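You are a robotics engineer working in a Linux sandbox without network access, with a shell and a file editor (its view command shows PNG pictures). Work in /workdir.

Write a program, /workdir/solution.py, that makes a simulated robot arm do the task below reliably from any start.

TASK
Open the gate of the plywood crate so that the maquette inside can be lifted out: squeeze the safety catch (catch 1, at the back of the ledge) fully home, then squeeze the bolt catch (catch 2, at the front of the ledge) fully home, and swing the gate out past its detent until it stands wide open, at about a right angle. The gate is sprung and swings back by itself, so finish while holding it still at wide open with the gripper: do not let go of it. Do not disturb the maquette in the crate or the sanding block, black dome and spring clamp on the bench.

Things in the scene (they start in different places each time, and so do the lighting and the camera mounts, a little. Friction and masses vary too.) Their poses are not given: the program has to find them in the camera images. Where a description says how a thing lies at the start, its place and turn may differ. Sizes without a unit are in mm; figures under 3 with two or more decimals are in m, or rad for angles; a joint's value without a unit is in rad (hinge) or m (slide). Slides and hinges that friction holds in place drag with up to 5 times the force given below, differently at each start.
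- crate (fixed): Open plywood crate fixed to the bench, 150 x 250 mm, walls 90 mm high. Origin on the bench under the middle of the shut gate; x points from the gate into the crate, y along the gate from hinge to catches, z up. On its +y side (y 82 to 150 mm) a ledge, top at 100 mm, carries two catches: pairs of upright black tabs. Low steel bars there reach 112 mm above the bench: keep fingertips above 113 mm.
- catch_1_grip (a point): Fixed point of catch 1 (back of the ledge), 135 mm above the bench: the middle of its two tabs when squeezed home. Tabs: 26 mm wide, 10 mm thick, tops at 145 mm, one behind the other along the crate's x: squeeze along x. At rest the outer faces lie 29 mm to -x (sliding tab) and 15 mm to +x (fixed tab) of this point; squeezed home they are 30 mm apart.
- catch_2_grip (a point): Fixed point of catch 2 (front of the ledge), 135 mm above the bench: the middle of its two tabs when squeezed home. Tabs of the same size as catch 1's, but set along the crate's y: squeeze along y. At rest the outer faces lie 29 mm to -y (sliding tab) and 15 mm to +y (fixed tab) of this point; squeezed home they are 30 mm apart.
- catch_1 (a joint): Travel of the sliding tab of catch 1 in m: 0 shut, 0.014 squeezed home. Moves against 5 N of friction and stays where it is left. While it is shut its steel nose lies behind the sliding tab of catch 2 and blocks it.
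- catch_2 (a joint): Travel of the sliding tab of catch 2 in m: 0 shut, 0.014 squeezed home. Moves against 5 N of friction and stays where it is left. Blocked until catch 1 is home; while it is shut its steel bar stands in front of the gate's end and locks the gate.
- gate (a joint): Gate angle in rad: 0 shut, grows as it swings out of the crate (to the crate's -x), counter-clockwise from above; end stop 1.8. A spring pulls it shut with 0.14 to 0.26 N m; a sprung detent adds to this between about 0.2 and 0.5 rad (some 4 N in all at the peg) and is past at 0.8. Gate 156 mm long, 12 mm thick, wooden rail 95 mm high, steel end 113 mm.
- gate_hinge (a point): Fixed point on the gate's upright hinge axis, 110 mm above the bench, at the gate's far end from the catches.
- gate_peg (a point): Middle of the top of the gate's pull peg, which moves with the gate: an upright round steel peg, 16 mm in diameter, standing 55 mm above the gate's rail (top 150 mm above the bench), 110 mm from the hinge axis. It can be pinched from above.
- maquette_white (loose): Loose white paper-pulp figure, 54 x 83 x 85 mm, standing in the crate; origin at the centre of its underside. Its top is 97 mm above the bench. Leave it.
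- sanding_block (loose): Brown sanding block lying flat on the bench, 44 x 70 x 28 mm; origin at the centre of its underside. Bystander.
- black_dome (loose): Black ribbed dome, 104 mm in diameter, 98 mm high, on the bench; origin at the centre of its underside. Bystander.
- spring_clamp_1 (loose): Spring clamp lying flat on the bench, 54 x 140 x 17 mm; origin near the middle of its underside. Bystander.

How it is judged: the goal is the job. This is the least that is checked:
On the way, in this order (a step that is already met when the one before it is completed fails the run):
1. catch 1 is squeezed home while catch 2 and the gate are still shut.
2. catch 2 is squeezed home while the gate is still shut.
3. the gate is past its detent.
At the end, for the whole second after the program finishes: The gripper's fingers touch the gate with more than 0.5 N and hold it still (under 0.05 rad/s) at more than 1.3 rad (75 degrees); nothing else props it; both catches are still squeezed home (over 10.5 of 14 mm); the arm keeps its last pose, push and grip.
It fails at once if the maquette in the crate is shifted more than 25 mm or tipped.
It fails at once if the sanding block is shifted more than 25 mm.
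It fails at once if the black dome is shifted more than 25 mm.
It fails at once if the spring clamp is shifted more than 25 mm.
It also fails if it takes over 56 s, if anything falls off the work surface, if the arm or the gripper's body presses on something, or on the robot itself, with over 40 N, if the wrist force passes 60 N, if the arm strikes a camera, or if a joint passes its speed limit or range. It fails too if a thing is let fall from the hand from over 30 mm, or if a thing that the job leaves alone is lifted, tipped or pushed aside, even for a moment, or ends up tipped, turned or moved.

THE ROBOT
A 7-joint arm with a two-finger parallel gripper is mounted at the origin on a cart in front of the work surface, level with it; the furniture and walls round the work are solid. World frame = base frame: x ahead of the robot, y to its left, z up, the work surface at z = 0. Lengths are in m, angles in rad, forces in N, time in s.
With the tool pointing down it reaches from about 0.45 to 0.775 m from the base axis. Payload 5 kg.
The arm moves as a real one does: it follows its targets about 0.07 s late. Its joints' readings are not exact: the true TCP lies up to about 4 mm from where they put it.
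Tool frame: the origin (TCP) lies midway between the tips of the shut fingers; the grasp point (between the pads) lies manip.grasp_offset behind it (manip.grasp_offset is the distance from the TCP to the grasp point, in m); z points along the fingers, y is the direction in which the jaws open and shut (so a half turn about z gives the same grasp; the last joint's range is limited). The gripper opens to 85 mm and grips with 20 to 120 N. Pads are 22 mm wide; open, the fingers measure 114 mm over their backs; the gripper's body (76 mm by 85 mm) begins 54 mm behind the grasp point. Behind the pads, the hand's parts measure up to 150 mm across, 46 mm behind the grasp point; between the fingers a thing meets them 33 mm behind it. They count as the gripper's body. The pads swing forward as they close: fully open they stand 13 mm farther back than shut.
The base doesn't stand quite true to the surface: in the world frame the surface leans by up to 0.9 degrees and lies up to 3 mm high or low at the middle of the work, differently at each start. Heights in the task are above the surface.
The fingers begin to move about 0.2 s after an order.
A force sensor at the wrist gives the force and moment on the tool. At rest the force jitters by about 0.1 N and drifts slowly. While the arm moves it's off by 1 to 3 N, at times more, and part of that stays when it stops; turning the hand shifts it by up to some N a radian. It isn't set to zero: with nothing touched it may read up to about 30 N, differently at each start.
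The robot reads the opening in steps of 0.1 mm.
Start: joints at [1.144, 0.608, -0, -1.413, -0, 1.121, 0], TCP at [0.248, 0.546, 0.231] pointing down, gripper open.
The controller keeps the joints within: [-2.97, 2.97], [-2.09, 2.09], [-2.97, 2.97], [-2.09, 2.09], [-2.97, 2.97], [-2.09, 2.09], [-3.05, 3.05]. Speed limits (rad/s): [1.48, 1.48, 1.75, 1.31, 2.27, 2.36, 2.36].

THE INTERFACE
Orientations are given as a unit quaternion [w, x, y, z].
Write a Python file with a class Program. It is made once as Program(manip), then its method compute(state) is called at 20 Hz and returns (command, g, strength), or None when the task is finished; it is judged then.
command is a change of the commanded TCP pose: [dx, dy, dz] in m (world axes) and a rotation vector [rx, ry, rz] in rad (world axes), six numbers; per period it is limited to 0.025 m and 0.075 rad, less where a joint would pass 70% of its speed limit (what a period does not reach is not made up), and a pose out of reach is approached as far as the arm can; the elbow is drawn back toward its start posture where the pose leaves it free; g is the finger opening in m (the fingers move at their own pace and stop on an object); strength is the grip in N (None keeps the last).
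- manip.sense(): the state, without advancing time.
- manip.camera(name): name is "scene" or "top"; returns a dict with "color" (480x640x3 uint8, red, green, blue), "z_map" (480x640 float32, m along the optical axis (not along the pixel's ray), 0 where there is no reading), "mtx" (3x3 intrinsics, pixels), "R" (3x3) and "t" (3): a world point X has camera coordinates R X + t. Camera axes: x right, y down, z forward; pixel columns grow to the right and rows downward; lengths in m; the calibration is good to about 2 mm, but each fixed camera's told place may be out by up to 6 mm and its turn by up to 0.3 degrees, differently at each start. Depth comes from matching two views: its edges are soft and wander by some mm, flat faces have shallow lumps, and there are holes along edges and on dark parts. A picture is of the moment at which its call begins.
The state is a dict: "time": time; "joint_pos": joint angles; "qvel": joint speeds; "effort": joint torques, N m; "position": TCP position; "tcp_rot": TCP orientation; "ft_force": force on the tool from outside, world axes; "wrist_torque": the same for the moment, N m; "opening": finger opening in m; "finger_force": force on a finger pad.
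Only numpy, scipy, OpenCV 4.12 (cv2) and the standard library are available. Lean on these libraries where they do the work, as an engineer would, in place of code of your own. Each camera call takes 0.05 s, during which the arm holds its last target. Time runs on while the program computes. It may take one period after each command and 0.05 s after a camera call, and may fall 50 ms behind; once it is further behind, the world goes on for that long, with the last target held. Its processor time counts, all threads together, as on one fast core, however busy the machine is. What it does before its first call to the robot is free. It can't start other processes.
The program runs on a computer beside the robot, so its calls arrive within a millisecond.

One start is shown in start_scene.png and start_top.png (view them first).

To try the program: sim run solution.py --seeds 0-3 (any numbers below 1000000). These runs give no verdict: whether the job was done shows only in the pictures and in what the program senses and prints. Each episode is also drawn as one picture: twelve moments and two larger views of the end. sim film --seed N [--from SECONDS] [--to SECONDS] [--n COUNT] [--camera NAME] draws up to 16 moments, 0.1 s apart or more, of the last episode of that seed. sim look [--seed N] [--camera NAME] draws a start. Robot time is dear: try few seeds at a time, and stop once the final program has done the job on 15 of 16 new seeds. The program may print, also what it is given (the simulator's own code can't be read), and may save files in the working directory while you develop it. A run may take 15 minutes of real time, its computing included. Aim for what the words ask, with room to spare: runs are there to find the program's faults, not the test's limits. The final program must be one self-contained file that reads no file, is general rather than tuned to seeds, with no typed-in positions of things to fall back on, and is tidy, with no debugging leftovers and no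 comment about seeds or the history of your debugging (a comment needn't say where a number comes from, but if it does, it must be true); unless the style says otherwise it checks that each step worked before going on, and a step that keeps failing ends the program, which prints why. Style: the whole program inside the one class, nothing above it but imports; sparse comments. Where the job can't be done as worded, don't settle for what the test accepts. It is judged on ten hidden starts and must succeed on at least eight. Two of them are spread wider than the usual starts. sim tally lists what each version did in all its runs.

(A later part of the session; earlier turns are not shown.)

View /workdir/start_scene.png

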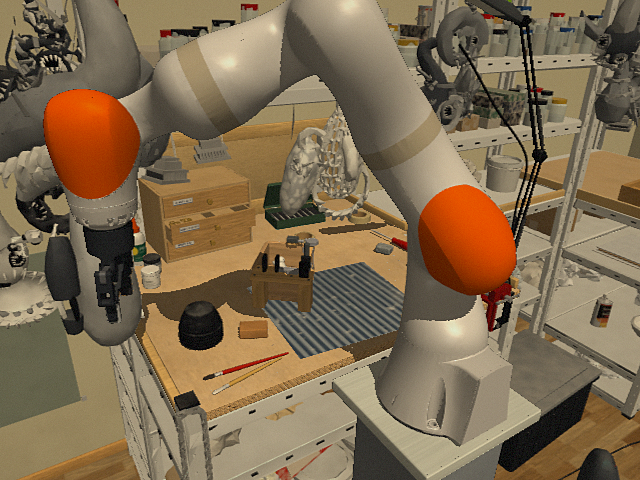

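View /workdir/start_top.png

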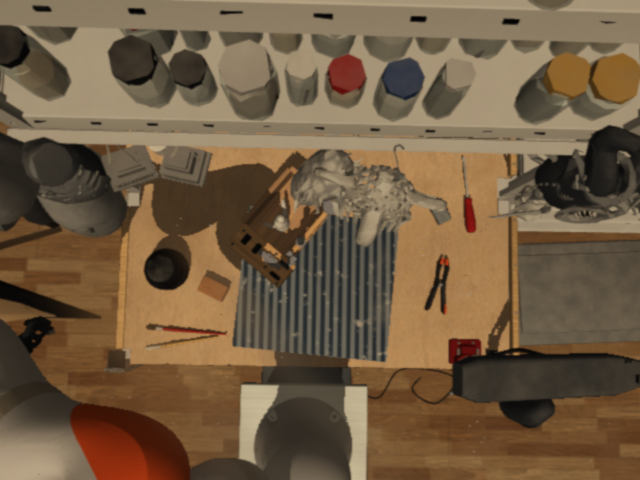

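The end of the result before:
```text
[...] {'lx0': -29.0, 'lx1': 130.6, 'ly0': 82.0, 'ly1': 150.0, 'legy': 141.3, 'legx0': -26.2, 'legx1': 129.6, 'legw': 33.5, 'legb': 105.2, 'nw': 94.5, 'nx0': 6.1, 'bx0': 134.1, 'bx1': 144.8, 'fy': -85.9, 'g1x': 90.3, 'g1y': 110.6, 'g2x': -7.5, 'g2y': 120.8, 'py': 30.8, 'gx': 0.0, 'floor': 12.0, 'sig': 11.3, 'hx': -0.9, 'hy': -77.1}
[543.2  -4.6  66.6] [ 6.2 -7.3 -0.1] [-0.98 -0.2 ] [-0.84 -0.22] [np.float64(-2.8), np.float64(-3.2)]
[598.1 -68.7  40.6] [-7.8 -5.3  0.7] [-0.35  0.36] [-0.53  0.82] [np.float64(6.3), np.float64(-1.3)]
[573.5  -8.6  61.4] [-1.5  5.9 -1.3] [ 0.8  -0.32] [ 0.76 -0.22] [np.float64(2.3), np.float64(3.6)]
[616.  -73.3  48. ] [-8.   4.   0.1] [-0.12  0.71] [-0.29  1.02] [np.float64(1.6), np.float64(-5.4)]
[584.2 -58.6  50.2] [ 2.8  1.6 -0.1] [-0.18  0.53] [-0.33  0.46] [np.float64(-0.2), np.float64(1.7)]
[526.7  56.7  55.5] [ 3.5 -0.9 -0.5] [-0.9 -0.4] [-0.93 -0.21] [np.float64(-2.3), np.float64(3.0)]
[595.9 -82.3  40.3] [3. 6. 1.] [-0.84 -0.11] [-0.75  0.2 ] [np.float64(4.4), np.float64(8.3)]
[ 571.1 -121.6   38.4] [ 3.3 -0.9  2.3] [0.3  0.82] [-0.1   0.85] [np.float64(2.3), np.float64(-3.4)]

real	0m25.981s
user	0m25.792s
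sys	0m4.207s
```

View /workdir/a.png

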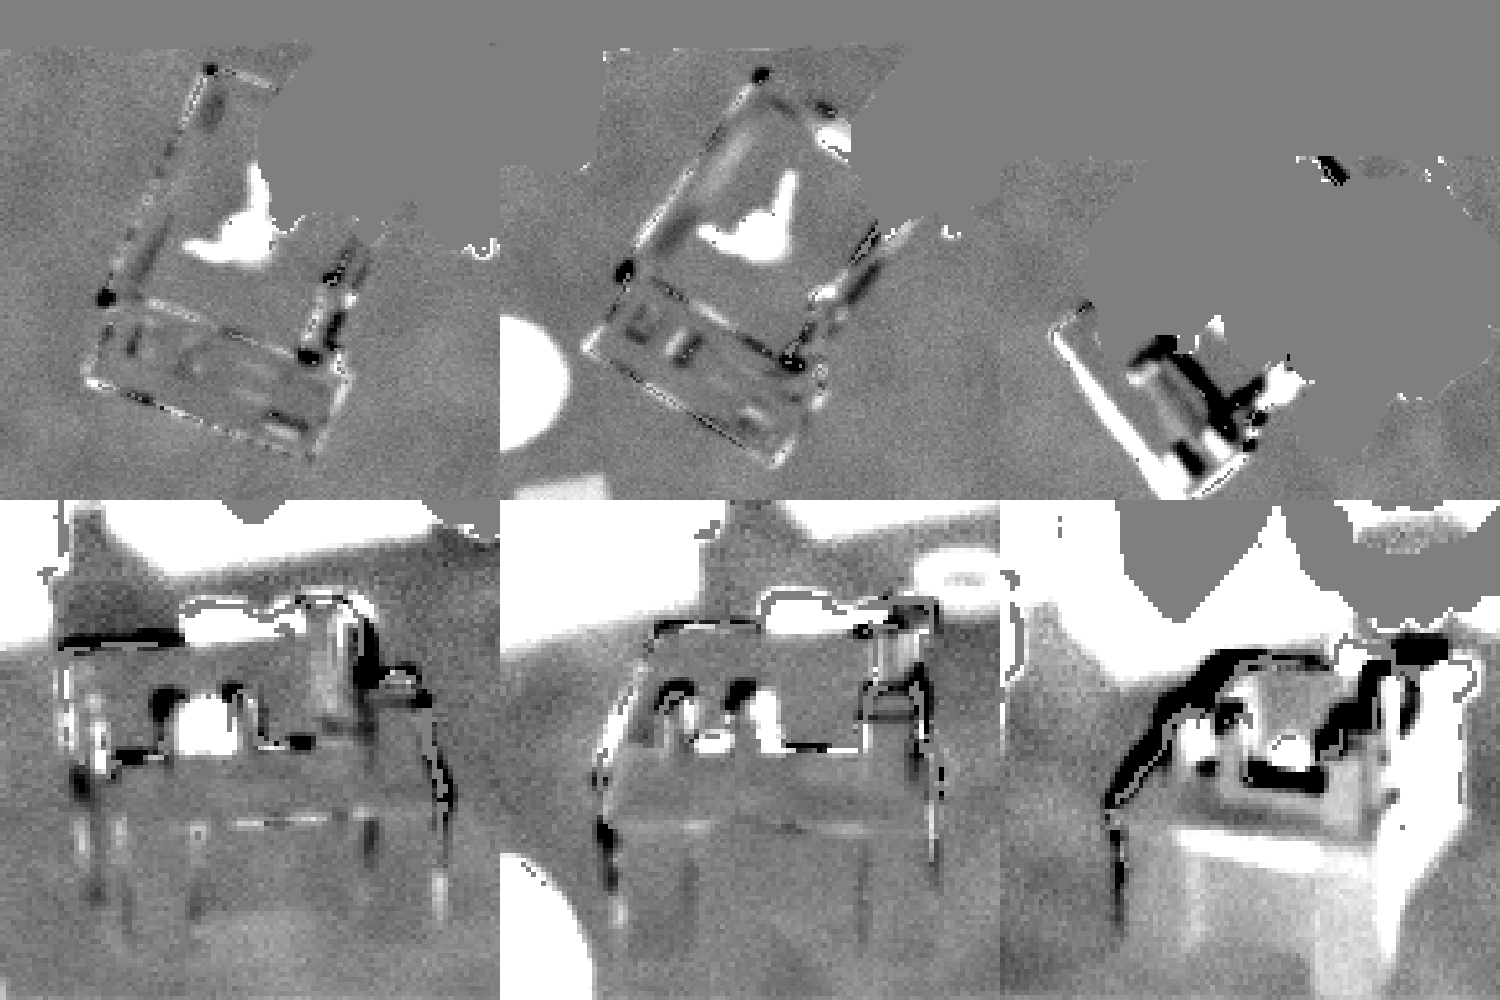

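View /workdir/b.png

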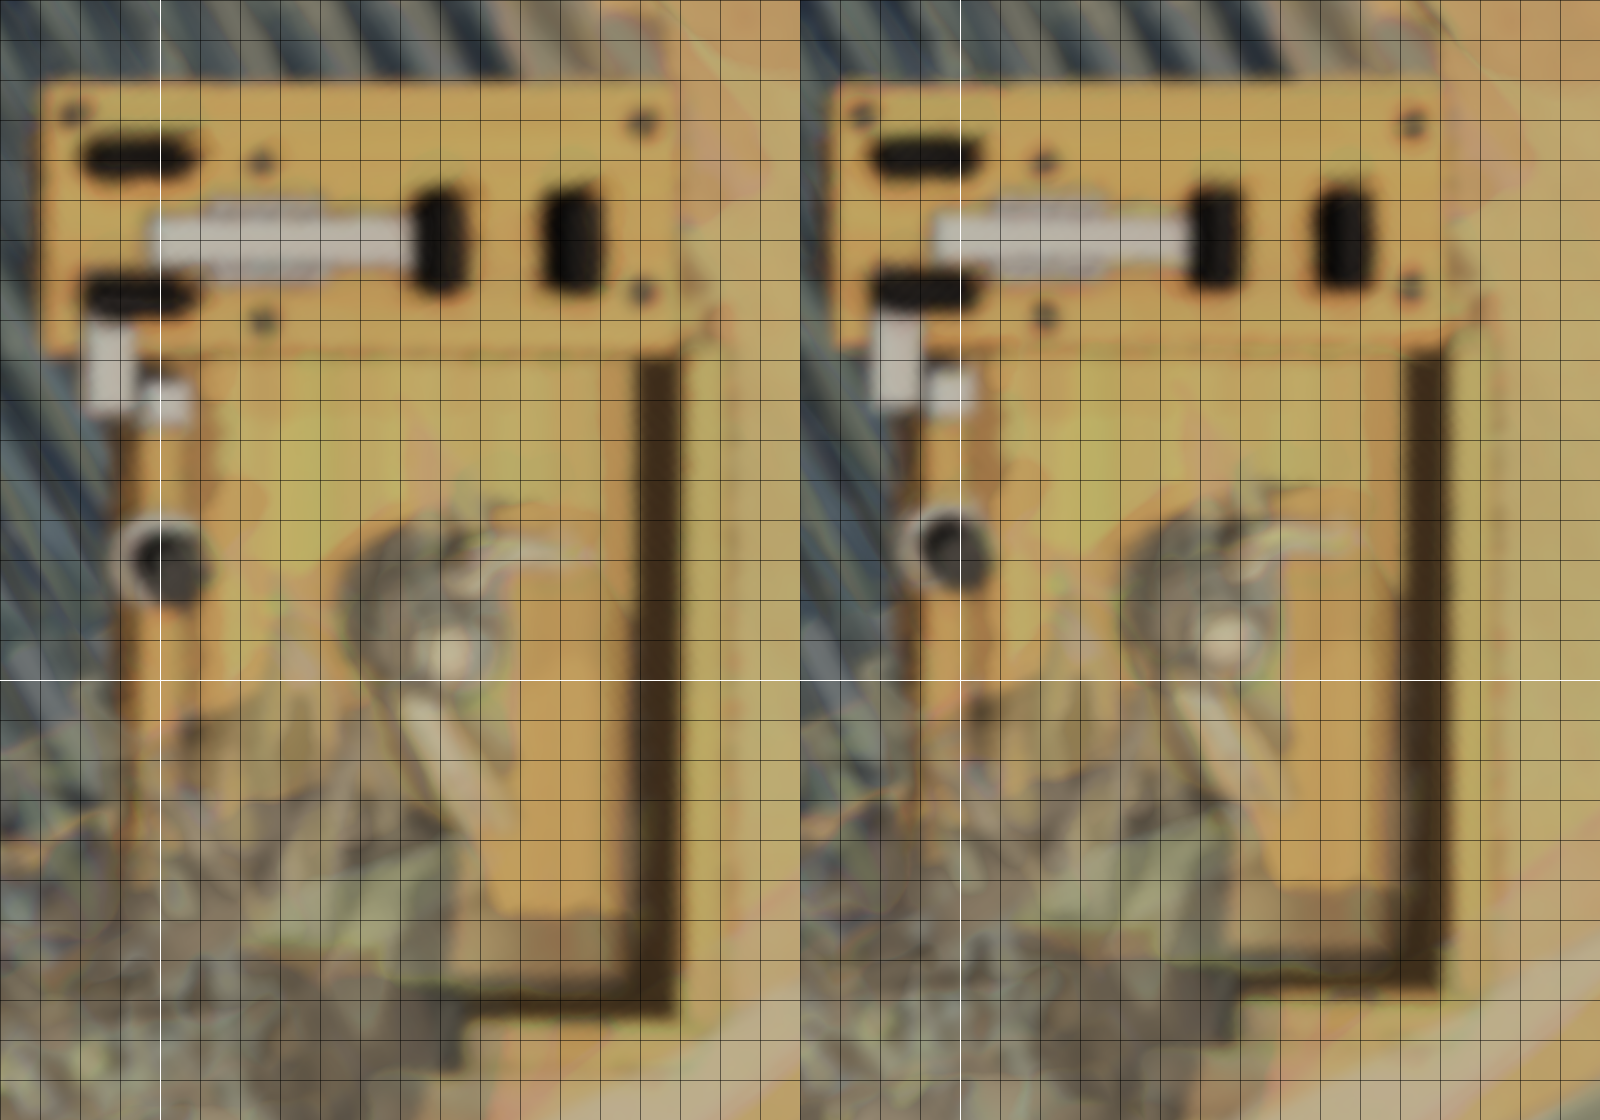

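```bash
cd /workdir; cat > solution.py <<'E'
import cv2
import numpy as np
from scipy.ndimage import binary_dilation
from scipy.optimize import least_squares
from scipy.spatial.transform import Rotation


class Program:
    """Finds the crate in depth, squeezes both catches home, swings the gate open and holds it.

    A hand pose is [x, y, z of the grasp point, direction of the jaws, tilt about the jaw axis].
    """

    class Failure(Exception):
        pass

    DT = 0.05

    # Crate frame. Boxes are x0, x1, y0, y1, z0, z1 in mm.
    BOXES = np.array([
        [-29, 131, 82, 150, 90, 100],                                   # ledge
        [-26, 7, 105, 141, 0, 90], [96, 130, 105, 141, 0, 90],          # its legs
        [6, 145, 82, 94, 0, 90], [6, 145, -98, -86, 0, 90],             # side walls
        [134, 145, -98, 94, 0, 90], [6, 145, -86, 82, 0, 12],           # back wall, floor
        [-6, 6, -78, 78, 10, 95], [-7, 7, 24, 38, 95, 150],             # gate, peg
        [-14, 14, -92, -64, 102, 112],                                  # hinge cam
        [61, 71, 97, 123, 100, 145], [95, 105, 97, 123, 100, 145],      # catch 1
        [-20.5, 5.5, 92, 102, 100, 145], [-20.5, 5.5, 126, 136, 100, 145],  # catch 2
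        [-4, 61, 103, 117, 100, 112], [-19, 6, 66, 92, 100, 112],       # steel bars
    ], np.float32).reshape(-1, 3, 2) / 1000
    CATCH_1 = np.array([0.090, 0.110])
    CATCH_2 = np.array([-0.0075, 0.121])
    HINGE = np.array([0.0, -0.079])
    PEG_RADIUS, PEG_WIDTH = 0.110, 0.016
    TABS_REST, TABS_HOME = 0.044, 0.030
    WIDE_OPEN = np.pi / 2

    # Fingertip heights above the bench.
    HOVER_Z, CATCH_Z, PEG_Z = 0.172, 0.125, 0.123
    TOOL_LENGTH, MIN_WRIST_REACH, SHELF_GAP, MAX_TILT = 0.30, 0.43, 0.055, 0.28

    def __init__(self, manip):
        self.manip = manip
        self.opening, self.strength = 0.085, 20.0
        self.steps = self.run()

    def compute(self, state):
        self.state = state
        try:
            return next(self.steps, None)
        except self.Failure as why:
            print(f"Stopped at {state['time']:.1f} s: {why}")
            return None

    def run(self):
        self.pose = self.measured_pose()
        self.locate()
        yield from self.squeeze("catch 1", self.CATCH_1, 0.0)
        yield from self.squeeze("catch 2", self.CATCH_2, np.pi / 2)
        yield from self.pinch_peg()
        yield from self.swing()

    # ---- Perception

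    def capture(self, name):
        shots = [self.manip.camera(name) for _ in range(3)]
        cam = shots[0]
        depths = np.array([shot["z_map"] for shot in shots])
        depth = depths.sum(0) / np.maximum((depths > 0).sum(0), 1)
        v, u = np.indices(depth.shape)
        rays = np.dstack([u, v, np.ones_like(u)]) @ (np.linalg.inv(cam["mtx"]).T @ cam["R"])
        eye = -cam["t"] @ cam["R"]
        return dict(cam, depth=depth, valid=depth > 0, rays=rays, eye=eye,
                    points=eye + rays * depth[..., None])

    def locate(self):
        for _ in range(3):
            views = [self.capture("top"), self.capture("scene")]
            guess = self.search(views)
            poses, heights, scores = map(np.array, zip(*[self.fit(v, guess) for v in views]))
            good = scores > 0.6
            print('DBG', guess, poses, heights, scores)
            if good.any() and np.ptp(poses[good, :2], axis=0).max() < 0.03:
                break
        else:
            raise self.Failure("the crate was not found in the depth images")
        crate = poses[good].mean(0)
        self.origin, self.yaw = crate[:2], crate[2]
        # The cameras' height errors exceed the bench's own, so they get half weight.
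        self.bench = np.clip(0.5 * heights[good].mean(), -0.003, 0.003)
        self.wrist_limit = self.shelf_front(views[0]) - self.SHELF_GAP
        print('DBG', crate, self.wrist_limit)

    def search(self, views):
        """Rough crate pose: correlate a height map of the work area with the model's."""
        cell, half, corner, shape = 0.004, 45, np.array([0.2, -0.55]), (180, 275)
        total, count = np.zeros(shape), np.zeros(shape)
        for view in views:
            points = view["points"][view["valid"]]
            points = points[(points[:, 2] > -0.02) & (points[:, 2] < 0.165)]
            index = np.round((points[:, :2] - corner) / cell).astype(int)
            inside = ((index >= 0) & (index < shape)).all(1)
            top = np.full(shape, -1.0)
            np.maximum.at(top, tuple(index[inside].T), points[inside, 2])
            total += np.where(top > -1, top, 0)
            count += top > -1
        seen = (count > 0).astype(np.float32)
        height = (total / np.maximum(count, 1)).astype(np.float32)

        centre = np.array([0.055, 0.03])
        grid = (np.moveaxis(np.indices((2 * half + 1,) * 2), 0, -1) - half) * cell + centre
        model = np.zeros(grid.shape[:2], np.float32)
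        for box in self.BOXES:
            under = ((grid >= box[:2, 0]) & (grid <= box[:2, 1])).all(-1)
            model[under] = np.maximum(model[under], box[2, 1])
        model = cv2.GaussianBlur(model, (0, 0), 1.0)
        mask = binary_dilation(model > 0.005, iterations=5)
        template = np.where(mask, model - model[mask].mean(), 0).astype(np.float32)
        image = seen * (height - model[mask].mean())

        best = (-np.inf,)
        for degrees in range(0, 360, 4):
            turn = cv2.getRotationMatrix2D((half, half), degrees, 1)
            score = cv2.matchTemplate(image, cv2.warpAffine(template, turn, template.shape), cv2.TM_CCORR)
            _, peak, _, (col, row) = cv2.minMaxLoc(score)
            best = max(best, (peak, row, col, np.radians(degrees)))
        _, row, col, yaw = best
        return np.r_[corner + (np.array([row, col]) + half) * cell - self.turn(centre, yaw), yaw]

    def fit(self, view, guess):
        """Refine the pose against one depth image; returns it, the bench height and the share that fits."""
        points, valid = view["points"], view["valid"]
        offsets = points[..., :2] - guess[:2]
        near = valid & (np.linalg.norm(offsets, axis=-1) < 0.28) & (np.abs(points[..., 2]) < 0.025)
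        if near.sum() < 500:
            return guess, 0.0, 0.0
        xy, z = offsets[near][::8], points[near][::8, 2]
        plane = least_squares(lambda p: xy @ p[:2] + p[2] - z, np.zeros(3), loss="cauchy", f_scale=0.002).x
        lean = Rotation.from_rotvec([plane[1], -plane[0], 0])

        corners = np.array([[*(guess[:2] + self.turn([x, y], guess[2])), h]
                            for x in (-0.05, 0.17) for y in (-0.12, 0.17) for h in (0, 0.16)])
        pixels = (corners @ view["R"].T + view["t"]) @ view["mtx"].T
        pixels = np.maximum(pixels[:, :2] / pixels[:, 2:], 0).astype(int)
        roi = np.s_[pixels[:, 1].min():pixels[:, 1].max(), pixels[:, 0].min():pixels[:, 0].max()]
        if valid[roi].sum() < 500:
            return guess, 0.0, 0.0
        rays, depth = view["rays"][roi], view["depth"][roi].astype(np.float32)
        usable = valid[roi] & ~binary_dilation(valid[roi] & (points[roi][..., 2] > 0.175), iterations=4)
        weight = usable.astype(np.float32)

        def render(pose):
            frame = (lean * Rotation.from_euler("z", pose[2])).as_matrix()
            eye = ((view["eye"] - [*pose[:2], plane[2]]) @ frame).astype(np.float32)
            slope = np.ascontiguousarray(np.moveaxis(1 / (rays @ frame), -1, 0), np.float32)
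            bench = nearest = -eye[2] * slope[2]
            for box in self.BOXES - eye[:, None]:
                a, b = box[:, 0, None, None] * slope, box[:, 1, None, None] * slope
                enter, leave = np.minimum(a, b).max(0), np.maximum(a, b).min(0)
                nearest = np.where((enter < leave) & (enter < nearest), enter, nearest)
            return cv2.GaussianBlur(nearest, (0, 0), 1.2) - depth, nearest < bench

        def residual(pose, blur):
            return cv2.GaussianBlur(render(pose)[0] * weight, (0, 0), blur)[usable].astype(float)

        def jacobian(pose, blur):
            return np.transpose([(residual(pose + d, blur) - residual(pose - d, blur)) / (2 * d.sum())
                                 for d in np.diag(step)])

        pose, step = guess, np.array([0.001, 0.001, 0.01])
        for blur, scale in ((2.5, 0.03), (0.5, 0.01)):
            pose = least_squares(residual, pose, jacobian, args=(blur,), x_scale=step,
                                 loss="soft_l1", f_scale=scale, max_nfev=6).x
        error, on_crate = render(pose)
        error = np.abs(error[on_crate & usable])
        score = np.mean(error < 0.012) if error.size > 300 else 0.0
        return np.r_[pose[:2] + lean.apply([0, 0, self.CATCH_Z])[:2], pose[2]], plane[2], score

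    @staticmethod
    def shelf_front(view):
        """The x at which furniture begins at wrist height, across the width of the work."""
        x, y, z = view["points"][view["valid"]].T
        high = (x > 0.45) & (z > 0.5) & (z < 0.65)
        strips = [x[high & (np.abs(y - middle) < 0.025)] for middle in np.arange(-0.3, 0.3, 0.05)]
        return np.median([np.percentile(s, 2) if s.size > 20 else np.inf for s in strips])

    # ---- Geometry

    @staticmethod
    def turn(xy, angle):
        c, s = np.cos(angle), np.sin(angle)
        return np.array([c * xy[0] - s * xy[1], s * xy[0] + c * xy[1]])

    def world(self, xy):
        return self.origin + self.turn(xy, self.yaw)

    def tcp(self, pose):
        frame = Rotation.from_euler("ZXY", [pose[3] + np.pi / 2, np.pi, pose[4]])
        return pose[:3] + frame.apply([0, 0, self.manip.grasp_offset]), frame

    def measured_pose(self):
        axes = Rotation.from_quat(np.roll(self.state["tcp_rot"], -1)).as_matrix()
        return np.r_[self.state["position"] - self.manip.grasp_offset * axes[:, 2],
                     np.arctan2(axes[1, 1], axes[0, 1]), np.arcsin(axes[2, 0])]

    def level(self, fingertip_height):
        return self.bench + fingertip_height + self.manip.grasp_offset

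    def posture(self, places, jaws):
        """First jaw direction and tilt for a path: last joint mid-range, wrist in reach and off the shelf."""
        places, jaws = np.array(places), np.array(jaws)
        centred = np.arctan2(places[:, 1], places[:, 0]) - np.pi / 2
        jaws = jaws + np.pi * np.round(np.mean(centred - jaws) / np.pi)
        sideways = np.column_stack([np.sin(jaws), -np.cos(jaws)])

        def cost(tilt):
            wrist = places + self.TOOL_LENGTH * np.sin(tilt) * sideways
            excess = max(wrist[:, 0].max() - self.wrist_limit,
                         self.MIN_WRIST_REACH - np.linalg.norm(wrist, axis=1).min(), 0)
            return excess + 0.02 * abs(tilt)

        return jaws[0], min(np.linspace(-self.MAX_TILT, self.MAX_TILT, 29), key=cost)

    # ---- Motion

    def command(self, pose):
        (p0, r0), (p1, r1) = self.tcp(self.pose), self.tcp(pose)
        self.pose = np.array(pose)
        return np.r_[p1 - p0, (r1 * r0.inv()).as_rotvec()], self.opening, self.strength

    def wait(self, seconds):
        for _ in range(round(seconds / self.DT)):
            yield self.command(self.pose)

    def tare(self):
        readings = []
        for _ in range(4):
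            yield self.command(self.pose)
            readings.append(self.state["ft_force"])
        self.bias = np.mean(readings, axis=0)

    def force(self):
        return self.state["ft_force"] - self.bias

    @classmethod
    def ramp(cls, seconds):
        n = int(max(seconds, 0.3) / cls.DT) + 1
        return (1 - np.cos(np.pi * np.arange(1, n + 1) / n)) / 2

    def move(self, goal, speed, force_limit=np.inf):
        """Smooth straight move with the given peak speed; False if the force limit stopped it."""
        start, change = self.pose, goal - self.pose
        seconds = max(np.linalg.norm(change[:3]) / speed, np.abs(change[3:]).max() / 1.1) * np.pi / 2
        for share in self.ramp(seconds):
            yield self.command(start + share * change)
            if np.linalg.norm(self.force()) > force_limit:
                return False
        return True

    def travel(self, goal):
        for _ in range(3):
            yield from self.move(goal, 0.3)
            yield from self.wait(0.3)
            reached = self.measured_pose()
            reached[3] += 2 * np.pi * np.round((goal[3] - reached[3]) / (2 * np.pi))
            if np.linalg.norm((goal - reached)[:3]) < 0.0015 and np.abs(goal - reached)[3:].max() < 0.02:
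                return
            self.pose = reached
        raise self.Failure("the arm cannot reach the pose above the crate")

    def descend(self, name, place, jaws, tilt, height, opening):
        """Lower the open fingers round a part, trying to either side if they land on something."""
        self.opening, self.strength = opening, 20.0
        for shift in (0.0, 0.008, -0.008):
            above = np.r_[place + self.turn([shift, 0], jaws), self.level(self.HOVER_Z), jaws, tilt]
            yield from self.travel(above)
            yield from self.tare()
            if (yield from self.move(np.r_[above[:2], self.level(height), above[3:]], 0.04, 8.0)):
                yield from self.wait(0.2)
                if np.linalg.norm(self.force()) < 8.0:
                    yield from self.tare()
                    return
            yield from self.move(above, 0.1)
        raise self.Failure(f"the fingers keep landing on something at {name}")

    def release(self, opening):
        self.opening = opening
        for _ in range(40):
            yield self.command(self.pose)
            if self.state["opening"] > opening - 0.003:
                break
        else:
            raise self.Failure("the fingers do not open")
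        yield from self.move(np.r_[self.pose[:2], self.level(self.HOVER_Z), self.pose[3:]], 0.12)

    def give(self, direction):
        """Step along a horizontal direction that relieves the force felt along it."""
        push = self.force()[:2] @ direction
        return np.clip(4e-5 * (push - np.clip(push, -1.0, 1.0)), -0.0008, 0.0008)

    def close_on(self, width, strength):
        """Close slowly to the given width while the hand centres itself on what the pads meet."""
        axis = self.turn([1, 0], self.pose[3])
        self.strength = strength
        recent = []
        for _ in range(140):
            push = abs(self.force()[:2] @ axis)
            if push < 6.0:
                self.opening = max(self.opening - 0.0008, width - 0.012)
            yield self.command(self.pose + np.r_[axis * self.give(axis), 0, 0, 0])
            self.dbg()
            recent = recent[-5:] + [self.state["opening"]]
            if self.opening <= width - 0.012 and np.ptp(recent) < 0.00025 and push < 3.0:
                break
        return self.state["opening"]

    def dbg(self):
        f = self.force(); m = self.measured_pose()
        print('DBG %.2f g %.1f op %.1f ff %.1f' % (self.state['time'], self.opening * 1e3, self.state['opening'] * 1e3, self.state['finger_force']), self.turn(f, -self.pose[3]).round(1), f[2].round(1), (self.turn(m[:2] - self.origin, -self.yaw) * 1e3).round(1), ((m - self.pose)[:3] * 1e3).round(1))

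    # ---- The job

    def squeeze(self, name, grip, direction):
        axis = self.turn([1, 0], self.yaw + direction)
        rest = self.world(grip) - axis * (self.TABS_REST - self.TABS_HOME) / 2
        jaws, tilt = self.posture([rest], [self.yaw + direction])
        yield from self.descend(name, rest, jaws, tilt, self.CATCH_Z, 0.072)
        for strength in (50.0, 90.0):
            width = yield from self.close_on(self.TABS_HOME, strength)
            if abs(width - self.TABS_HOME) < 0.0015:
                break
        else:
            raise self.Failure(f"{name} is not home: the fingers stopped {width * 1000:.1f} mm apart")
        # Centred on the squeezed tabs, the hand measures the crate's place along this axis.
        self.origin = self.origin + axis * ((self.measured_pose()[:2] - self.world(grip)) @ axis)
        print(f"{name} is home: tabs {width * 1000:.1f} mm apart")
        yield from self.release(0.05)

    def peg(self, angle):
        return self.world(self.HINGE + self.turn([0, self.PEG_RADIUS], angle))

    def pinch_peg(self):
        angles = np.linspace(0, self.WIDE_OPEN, 7)
        jaws, tilt = self.posture([self.peg(a) for a in angles], self.yaw + angles)
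        for _ in range(2):
            yield from self.descend("the peg", self.peg(0), jaws, tilt, self.PEG_Z, 0.04)
            width = yield from self.close_on(self.PEG_WIDTH, 30.0)
            if abs(width - self.PEG_WIDTH) < 0.003:
                return
            yield from self.release(0.04)
        raise self.Failure(f"the peg is not between the pads: they stopped {width * 1000:.1f} mm apart")

    def swing(self):
        start, hinge = self.pose, self.world(self.HINGE)
        for angle in self.WIDE_OPEN * self.ramp(5.0):
            outward = self.turn([0, 1], self.yaw + angle)
            hinge = hinge + outward * self.give(outward)
            place = hinge + self.turn(start[:2] - self.world(self.HINGE), angle)
            yield self.command(np.r_[place, start[2], start[3] + angle, start[4]])
            self.dbg()
            if np.linalg.norm(self.force()) > 30.0:
                raise self.Failure(f"the gate resists at {angle:.2f} rad")
            if abs(self.state["opening"] - self.PEG_WIDTH) > 0.004:
                raise self.Failure(f"the peg slipped from the pads at {angle:.2f} rad")
        yield from self.wait(0.8)
        self.dbg()
        arm = self.turn(self.measured_pose()[:2] - self.world(self.HINGE), -self.yaw)
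        angle = np.arctan2(-arm[0], arm[1])
        if abs(angle - self.WIDE_OPEN) > 0.15 or self.state["finger_force"] < 2.0:
            raise self.Failure(f"the gate is not held wide open: hand at {angle:.2f} rad")
        print(f"Holding the gate at {np.degrees(angle):.0f} degrees")
E
sed -i 's/        self.opening, self.strength = 0.085, 20.0/&\n        self.bias = np.zeros(3)/' solution.py
cat > off.py <<'E'
import pickle,glob,time,numpy as np,sys
np.set_printoptions(precision=4,suppress=True,linewidth=200)
from solution import Program
class M:
    grasp_offset=.0187
    def __init__(s,d):s.d=d;s.i=0
    def camera(s,n):s.i+=1;return s.d[n][s.i%3]
for f in sorted(glob.glob('data/p_*')):
    d=pickle.load(open(f,'rb'));p=Program(M(d));p.state=d['st'];t=time.process_time();p.locate();print('t',time.process_time()-t)
    a=np.linspace(0,1.57,7)
    print(p.posture([p.world(p.CATCH_1)],[p.yaw]),p.posture([p.world(p.CATCH_2)],[p.yaw+np.pi/2]),p.posture([p.peg(x) for x in a],p.yaw+a))
ps=p.measured_pose();P,R=p.tcp(ps);print(ps,P,R.as_quat(),d['st']['tcp_rot'])
ps[4]=.2;P,R=p.tcp(ps);p.state=dict(position=P,tcp_rot=np.roll(R.as_quat(),1));print(p.measured_pose(),-R.apply([0,0,1]),np.sin(.2)*np.array([np.sin(ps[3]),-np.cos(ps[3])]))
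E
OMP_NUM_THREADS=1 OPENBLAS_NUM_THREADS=1 python3 off.py
```

```text
DBG [ 0.5512 -0.0082  1.1868] [[ 0.5453 -0.0042  1.1623]
 [ 0.5526 -0.011   1.1718]] [-0.0033 -0.0035] [0.8751 0.8383]
DBG [ 0.549  -0.0076  1.167 ] 0.567631102458263
t 1.746048085
(np.float64(-1.9745751761617822), np.float64(0.0)) (np.float64(-0.4037788493668857), np.float64(0.0)) (np.float64(-1.9745751761617822), np.float64(0.09999999999999998))
DBG [ 0.5972 -0.0723  0.6981] [[ 0.5991 -0.0696  0.7123]
 [ 0.591  -0.0764  0.7195]] [ 0.0058 -0.0016] [0.9025 0.8209]
DBG [ 0.595  -0.073   0.7159] 0.5681467309052101
t 0.8743612610000002
(np.float64(-2.4257220926732703), np.float64(0.12)) (np.float64(-0.8549257658783738), np.float64(0.0)) (np.float64(-2.4257220926732703), np.float64(0.03999999999999998))
DBG [ 0.5705 -0.0046  1.0472] [[ 0.5718 -0.0078  1.0726]
 [ 0.5687 -0.0002  1.0595]] [0.0018 0.0033] [0.8458 0.8364]
DBG [ 0.5703 -0.004   1.0661] 0.5566314097382621
t 0.9607349119999995
(np.float64(-2.0755358032680276), np.float64(0.0)) (np.float64(-0.504739476473131), np.float64(0.0)) (np.float64(-2.0755358032680276), np.float64(0.21999999999999997))
DBG [ 0.6175 -0.0749  0.8378] [[ 0.6165 -0.0749  0.8392]
 [ 0.6091 -0.0724  0.8352]] [ 0.0015 -0.0056] [0.8888 0.8087]
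DBG [ 0.6128 -0.0737  0.8372] 0.5670088309547393
t 0.8335743010000005
(np.float64(-2.3043952507317274), np.float64(0.12)) (np.float64(-0.7335989239368308), np.float64(0.0)) (np.float64(-2.3043952507317274), np.float64(0.15999999999999998))
DBG [ 0.5898 -0.0598  0.9076] [[ 0.5846 -0.0598  0.8795]
 [ 0.5905 -0.0594  0.8838]] [-0.0007  0.0014] [0.9099 0.8166]
DBG [ 0.5876 -0.0596  0.8816] 0.5636904828344637
t 0.621369005
(np.float64(-2.2599490066269112), np.float64(0.0)) (np.float64(-0.6891526798320147), np.float64(0.0)) (np.float64(-2.2599490066269112), np.float64(0.07999999999999996))
DBG [0.5301 0.0596 0.9774] [[0.5285 0.0577 0.9684]
 [0.5325 0.0565 0.9627]] [-0.0026  0.0029] [0.8393 0.8714]
DBG [0.5305 0.0571 0.9656] 0.5650473048702623
t 1.999012456
(np.float64(-2.1760291471940496), np.float64(0.0)) (np.float64(-0.605232820399153), np.float64(0.0)) (np.float64(-2.1760291471940496), np.float64(0.0))
DBG [ 0.6012 -0.0803  0.6981] [[ 0.5976 -0.0821  0.7047]
 [ 0.6035 -0.0772  0.7294]] [0.0042 0.0081] [0.8998 0.7594]
DBG [ 0.6005 -0.0796  0.7171] 0.5692706202645925
t 1.1610868130000007
(np.float64(-2.4245424815372907), np.float64(0.13999999999999996)) (np.float64(-0.8537461547423941), np.float64(0.0)) (np.float64(-2.4245424815372907), np.float64(0.06))
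DBG [ 0.5531 -0.1226  0.6283] [[ 0.5564 -0.12    0.6167]
 [ 0.5507 -0.1224  0.6188]] [ 0.0023 -0.0031] [0.8922 0.7885]
DBG [ 0.5535 -0.1212  0.6177] 0.5595136357488296
t 0.6379344239999991
(np.float64(-2.523861434891593), np.float64(0.019999999999999962)) (np.float64(-0.9530651080966965), np.float64(0.0)) (np.float64(-2.523861434891593), np.float64(0.0))
[ 0.2484  0.5462  0.25   -0.4268 -0.    ] [0.2484 0.5462 0.2313] [ 0.8408  0.5413 -0.      0.    ] [ 0.      0.8408  0.5413 -0.    ]
[ 0.2484  0.5462  0.25   -0.4268  0.2   ] [-0.0822 -0.1808  0.9801] [-0.0822 -0.1808]
```

```bash
cd /workdir; sed -i 's/0.30, 0.43, 0.055, 0.28/0.30, 0.43, 0.065, 0.28/' solution.py; sim run solution.py --seeds 0 > o.txt; wc o.txt; cat o.txt
```

```text
 107 1827 8364 o.txt
seed 0: ran (12.76 s, 0.41 s of it while the program computed)
  peaks (forces smoothed over 0.04 s; joint_speed as a share of its limit): {'wrist_N': 40.09, 'joint_speed': 0.26}
  printed:
    DBG [ 0.59715118 -0.07233465  0.6981317 ] [[ 0.59905612 -0.06963201  0.71227724]
     [ 0.59097576 -0.07640937  0.71946349]] [ 0.00579092 -0.00160509] [0.90246769 0.82115039]
    DBG [ 0.59501594 -0.07302069  0.71587037] 0.5581467309052102
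    DBG 6.61 g 71.2 op 72.0 ff 0.0 [-0.1 -0. ] -0.0 [ 83. 110.] [ 0.  0. -0.]
    DBG 6.66 g 70.4 op 72.0 ff 0.0 [-0. -0.] 0.1 [ 83. 110.] [-0. -0. -0.]
    DBG 6.71 g 69.6 op 72.0 ff 0.0 [-0.  -0.1] -0.0 [ 83. 110.] [-0. -0. -0.]
    DBG 6.76 g 68.8 op 72.0 ff 0.0 [-0. -0.] 0.1 [ 83. 110.] [-0. -0. -0.]
    DBG 6.81 g 68.0 op 71.3 ff 0.0 [-0.   0.1] 0.0 [ 83. 110.] [-0. -0. -0.]
    DBG 6.86 g 67.2 op 70.4 ff 0.0 [ 0.  -0.1] 0.0 [ 83. 110.] [-0. -0. -0.]
    DBG 6.91 g 66.4 op 69.6 ff 0.0 [-0.  -0.1] 0.0 [ 83. 110.] [-0. -0. -0.]
    DBG 6.96 g 65.6 op 68.9 ff 0.0 [-0.  -0.1] 0.0 [ 83. 110.] [-0.  0.  0.]
    DBG 7.01 g 64.8 op 68.0 ff 0.0 [0. 0.] 0.1 [ 83. 110.] [ 0. -0. -0.]
    DBG 7.06 g 64.0 op 67.2 ff 0.0 [-0.1 -0. ] -0.0 [ 83. 110.] [-0. -0. -0.]
    DBG 7.11 g 63.2 op 66.4 ff 0.0 [-0.  -0.1] -0.0 [ 83. 110.] [-0. -0. -0.]
    DBG 7.16 g 62.4 op 65.6 ff 0.0 [-0.1 -0.1] 0.1 [ 83. 110.] [-0. -0. -0.]
    DBG 7.21 g 61.6 op 64.9 ff 0.0 [ 0.  -0.1] 0.1 [ 83. 110.] [-0. -0. -0.]
    DBG 7.26 g 60.8 op 64.0 ff 0.0 [-0.  -0.1] -0.0 [ 83. 110.] [-0. -0. -0.]
    DBG 7.31 g 60.0 op 63.2 ff 0.0 [-0.1  0. ] -0.0 [ 83. 110.] [-0. -0. -0.]
    DBG 7.36 g 59.2 op 62.4 ff 0.0 [-0.  0.] -0.0 [ 83. 110.] [ 0. -0.  0.]
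    DBG 7.41 g 58.4 op 61.6 ff 0.0 [ 0.  -0.1] 0.1 [ 83. 110.] [-0. -0. -0.]
    DBG 7.46 g 57.6 op 60.9 ff 0.0 [-0.  -0.1] 0.1 [ 83. 110.] [-0. -0. -0.]
    DBG 7.51 g 56.8 op 60.0 ff 0.0 [-0.  -0.1] -0.0 [ 83. 110.] [ 0. -0. -0.]
    DBG 7.56 g 56.0 op 59.3 ff 0.0 [-0.  0.] 0.1 [ 83. 110.] [ 0. -0. -0.]
    DBG 7.61 g 55.2 op 58.4 ff 0.0 [-0.1 -0. ] -0.0 [ 83. 110.] [-0. -0. -0.]
    DBG 7.66 g 54.4 op 57.6 ff 0.0 [-0.1 -0.1] 0.1 [ 83. 110.] [-0. -0. -0.]
    DBG 7.71 g 53.6 op 56.9 ff 0.0 [-0. -0.] 0.0 [ 83. 110.] [ 0. -0. -0.]
    DBG 7.76 g 52.8 op 56.0 ff 0.0 [-0.1 -0. ] -0.0 [ 83. 110.] [-0. -0. -0.]
    DBG 7.81 g 52.0 op 55.2 ff 0.0 [-0.1  0. ] -0.0 [ 83. 110.] [ 0. -0. -0.]
    DBG 7.86 g 51.2 op 54.4 ff 0.0 [-0. -0.] 0.0 [ 83. 110.] [-0. -0. -0.]
    DBG 7.91 g 50.4 op 53.6 ff 0.2 [-0.5 -0.2] 0.5 [ 83. 110.] [ 0.  0. -0.]
    DBG 7.96 g 49.6 op 52.9 ff 1.2 [-2.7 -0.5] 0.8 [ 83.3 110. ] [0.2 0.2 0.1]
    DBG 8.01 g 48.8 op 52.1 ff 2.5 [-5.1 -0.8] 1.9 [ 83.6 110. ] [0.4 0.4 0.2]
    DBG 8.06 g 48.0 op 51.3 ff 3.4 [-7.3 -1.4] 3.2 [ 83.9 110. ] [0.5 0.5 0.3]
    DBG 8.11 g 48.0 op 50.5 ff 3.8 [-8.1 -2.1] 5.5 [ 84.2 110. ] [0.5 0.5 0.4]
    DBG 8.16 g 48.0 op 49.8 ff 4.0 [-8.3 -2.9] 7.9 [ 84.6 110.1] [0.6 0.6 0.5]
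    DBG 8.21 g 48.0 op 49.0 ff 4.3 [-8.7 -3.1] 8.6 [ 85.  110.1] [0.7 0.6 0.6]
    DBG 8.26 g 48.0 op 48.1 ff 4.7 [-9.6 -2.6] 9.1 [ 85.4 110. ] [0.7 0.7 0.6]
    DBG 8.31 g 48.0 op 48.1 ff 3.9 [-7.4 -2.1] 7.6 [ 85.4 110. ] [0.5 0.5 0.6]
    DBG 8.36 g 48.0 op 48.1 ff 2.9 [-5.3 -1.1] 5.9 [ 85.5 110. ] [0.4 0.4 0.5]
    DBG 8.41 g 47.2 op 48.0 ff 2.2 [-4.1 -0.8] 4.6 [ 85.6 110. ] [0.3 0.3 0.4]
    DBG 8.46 g 46.4 op 48.0 ff 1.7 [-3.2 -0.5] 3.7 [ 85.6 110. ] [0.3 0.2 0.3]
    DBG 8.51 g 45.6 op 48.0 ff 1.4 [-2.7 -0.4] 3.0 [ 85.6 110. ] [0.3 0.2 0.2]
    DBG 8.56 g 44.8 op 48.0 ff 1.2 [-2.2 -0.1] 2.6 [ 85.7 110. ] [0.2 0.1 0.2]
    DBG 8.61 g 44.0 op 47.2 ff 2.1 [-4.2 -0.3] 3.3 [ 86. 110.] [0.4 0.3 0.3]
    DBG 8.66 g 43.2 op 46.5 ff 3.2 [-6.3 -0.7] 4.2 [ 86.3 110. ] [0.5 0.4 0.4]
    DBG 8.71 g 43.2 op 45.8 ff 4.0 [-8.1 -1.1] 5.7 [ 86.6 110. ] [0.6 0.5 0.5]
    DBG 8.76 g 43.2 op 44.9 ff 4.4 [-9.3 -1.7] 7.3 [ 87. 110.] [0.7 0.6 0.5]
    DBG 8.81 g 43.2 op 44.1 ff 4.6 [-9.4 -2.3] 9.2 [ 87.4 110. ] [0.7 0.6 0.6]
    DBG 8.86 g 43.2 op 43.4 ff 4.7 [-9.5 -2.3] 9.1 [ 87.8 110. ] [0.8 0.6 0.7]
    DBG 8.91 g 43.2 op 43.3 ff 3.9 [-7.5 -1.5] 7.7 [ 87.8 110. ] [0.6 0.5 0.6]
    DBG 8.96 g 43.2 op 43.3 ff 3.0 [-5.5 -0.8] 5.9 [ 87.9 109.9] [0.5 0.3 0.5]
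    DBG 9.01 g 42.4 op 43.3 ff 2.2 [-4.2 -0.4] 4.7 [ 88.  109.9] [0.4 0.2 0.4]
    DBG 9.06 g 41.6 op 43.3 ff 1.8 [-3.  -0.3] 3.6 [ 88.  109.9] [0.3 0.2 0.3]
    DBG 9.11 g 40.8 op 43.3 ff 1.4 [-2.4 -0.1] 2.9 [ 88.1 109.9] [0.3 0.2 0.2]
    DBG 9.16 g 40.0 op 43.3 ff 1.2 [-2.2  0.1] 2.5 [ 88.1 109.9] [0.2 0.1 0.2]
    DBG 9.21 g 39.2 op 42.5 ff 6.0 [-2.7 -0.1] 3.9 [ 88.3 109.9] [0.4 0.3 0.3]
    DBG 9.26 g 38.4 op 41.9 ff 14.1 [-4.1 -0.8] 5.3 [ 88.5 109.9] [0.5 0.3 0.3]
    DBG 9.31 g 37.6 op 41.1 ff 15.3 [-6.6 -0.8] 6.0 [ 88.8 110. ] [0.6 0.5 0.4]
    DBG 9.36 g 37.6 op 40.4 ff 16.3 [-8.8 -1.3] 7.0 [ 89.2 110. ] [0.7 0.6 0.5]
    DBG 9.41 g 37.6 op 39.6 ff 16.8 [-9.4 -1.8] 9.0 [ 89.5 110. ] [0.7 0.6 0.6]
    DBG 9.46 g 37.6 op 38.8 ff 16.9 [-9.5 -2.4] 11.1 [ 89.9 110. ] [0.8 0.6 0.7]
    DBG 9.51 g 37.6 op 38.0 ff 16.8 [-9.6 -3.2] 13.2 [ 90.3 110. ] [0.8 0.7 0.8]
    DBG 9.56 g 37.6 op 38.0 ff 15.1 [-6.  -3.9] 16.2 [ 90.4 110. ] [0.6 0.5 0.7]
    DBG 9.61 g 37.6 op 37.9 ff 13.5 [-2.9 -4.4] 18.7 [ 90.5 110. ] [0.5 0.4 0.7]
    DBG 9.66 g 36.8 op 37.9 ff 13.0 [-1.5 -4.2] 18.1 [ 90.5 110. ] [0.5 0.4 0.7]
    DBG 9.71 g 36.0 op 37.9 ff 12.6 [-0.9 -4.5] 18.5 [ 90.6 110. ] [0.5 0.4 0.7]
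    DBG 9.76 g 35.2 op 37.9 ff 12.5 [-0.6 -4.6] 18.9 [ 90.6 110. ] [0.5 0.4 0.7]
    DBG 9.81 g 34.4 op 37.9 ff 12.5 [-0.6 -4.7] 18.8 [ 90.6 110. ] [0.5 0.4 0.7]
    DBG 9.86 g 33.6 op 37.1 ff 14.1 [-4.  -4.5] 18.2 [ 90.8 110. ] [0.7 0.6 0.8]
    DBG 9.91 g 32.8 op 36.4 ff 15.7 [-7.1 -4.6] 18.1 [ 91.1 110. ] [0.9 0.7 0.8]
    DBG 9.96 g 32.8 op 35.6 ff 16.7 [-9.  -4.7] 18.7 [ 91.5 110. ] [0.9 0.8 0.9]
    DBG 10.01 g 32.8 op 34.9 ff 17.2 [-10.   -5.2] 19.9 [ 91.8 110. ] [0.9 0.8 1. ]
    DBG 10.06 g 32.8 op 34.0 ff 17.2 [-10.5  -5.8] 21.9 [ 92.2 110. ] [1.  0.9 1.1]
    DBG 10.11 g 32.8 op 33.2 ff 17.1 [-10.1  -6.2] 23.9 [ 92.6 110. ] [1.  0.9 1.1]
    DBG 10.16 g 32.8 op 33.1 ff 15.3 [-6.3 -7.4] 26.9 [ 92.7 110. ] [0.8 0.7 1.1]
    DBG 10.21 g 32.8 op 33.1 ff 13.9 [-3.4 -6.9] 25.7 [ 92.8 110. ] [0.7 0.6 1.1]
    DBG 10.26 g 32.0 op 33.1 ff 13.3 [-2.3 -6.6] 24.9 [ 92.9 110. ] [0.7 0.6 1. ]
    DBG 10.31 g 31.2 op 33.1 ff 13.1 [-1.7 -6. ] 24.4 [ 92.9 110. ] [0.7 0.6 0.9]
    DBG 10.36 g 30.4 op 33.1 ff 12.9 [-1.4 -6. ] 24.4 [ 92.9 110. ] [0.7 0.5 0.9]
    DBG 10.41 g 29.6 op 33.1 ff 12.8 [-1.2 -6.3] 24.8 [ 92.9 110. ] [0.7 0.5 0.9]
    DBG 10.46 g 28.8 op 32.4 ff 14.3 [-4.6 -5.9] 23.7 [ 93.2 110. ] [0.9 0.7 1. ]
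    DBG 10.51 g 28.0 op 31.6 ff 15.9 [-7.6 -5.8] 22.9 [ 93.5 110. ] [1.  0.8 1. ]
    DBG 10.56 g 28.0 op 30.9 ff 16.8 [-9.5 -5.8] 23.3 [ 93.8 110. ] [1.  0.9 1.1]
    DBG 10.61 g 28.0 op 30.0 ff 17.2 [-10.2  -5.8] 24.0 [ 94.2 110. ] [1.  0.9 1.1]
    DBG 10.66 g 28.0 op 29.2 ff 19.7 [-9.4 -6.1] 26.4 [ 94.6 110. ] [1.  0.9 1.2]
    DBG 10.71 g 28.0 op 28.8 ff 31.7 [-6.6 -7.3] 30.0 [ 94.8 110. ] [1.  0.8 1.2]
    DBG 10.76 g 28.0 op 28.8 ff 31.2 [-2.9 -8.2] 32.7 [ 94.9 110. ] [0.8 0.7 1.2]
    DBG 10.81 g 27.2 op 28.8 ff 30.8 [-0.8 -8.7] 34.4 [ 94.9 110. ] [0.8 0.7 1.2]
    DBG 10.86 g 26.4 op 28.8 ff 30.7 [-0.1 -9. ] 34.9 [ 95. 110.] [0.8 0.7 1.2]
    DBG 10.91 g 25.6 op 28.8 ff 30.7 [-0.1 -9.1] 34.9 [ 95. 110.] [0.8 0.7 1.2]
    DBG 10.96 g 24.8 op 28.8 ff 30.7 [-0.  -9.1] 34.8 [ 95. 110.] [0.8 0.7 1.2]
    DBG 11.01 g 24.0 op 28.1 ff 43.4 [-1.2 -9. ] 35.2 [ 95.1 110. ] [1.  0.8 1.3]
    DBG 11.06 g 23.2 op 28.0 ff 47.0 [-1.6 -9. ] 35.4 [ 95.1 110. ] [1.  0.8 1.3]
    DBG 11.11 g 22.4 op 28.0 ff 46.9 [-1.2 -9.2] 35.3 [ 95.1 110. ] [1.  0.8 1.3]
    DBG 11.16 g 21.6 op 28.0 ff 46.8 [-1.  -9.2] 35.4 [ 95.1 110. ] [1.  0.8 1.3]
    DBG 11.21 g 20.8 op 28.0 ff 46.8 [-1.  -9.2] 35.4 [ 95.1 110. ] [1.  0.8 1.3]
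    DBG 11.26 g 20.0 op 28.0 ff 46.8 [-0.9 -9.2] 35.4 [ 95.1 110. ] [1.  0.8 1.3]
    DBG 11.31 g 19.2 op 28.0 ff 46.8 [-1.  -9.2] 35.4 [ 95.1 110. ] [1.  0.8 1.3]
    DBG 11.36 g 18.4 op 28.0 ff 46.9 [-1.  -9.2] 35.3 [ 95.1 110. ] [1.  0.8 1.3]
    DBG 11.41 g 18.0 op 28.0 ff 46.9 [-1. -9.] 35.3 [ 95.1 110. ] [1.  0.8 1.3]
    DBG 11.46 g 18.0 op 26.2 ff 89.0 [-5.2 -8.3] 36.5 [ 95.6 110. ] [1.3 1.1 1.4]
    Stopped at 11.5 s: catch 1 is not home: the fingers stopped 26.2 mm apart
seed 0 drawn, picture: /workdir/pics/film_10_0.png
1 run
```

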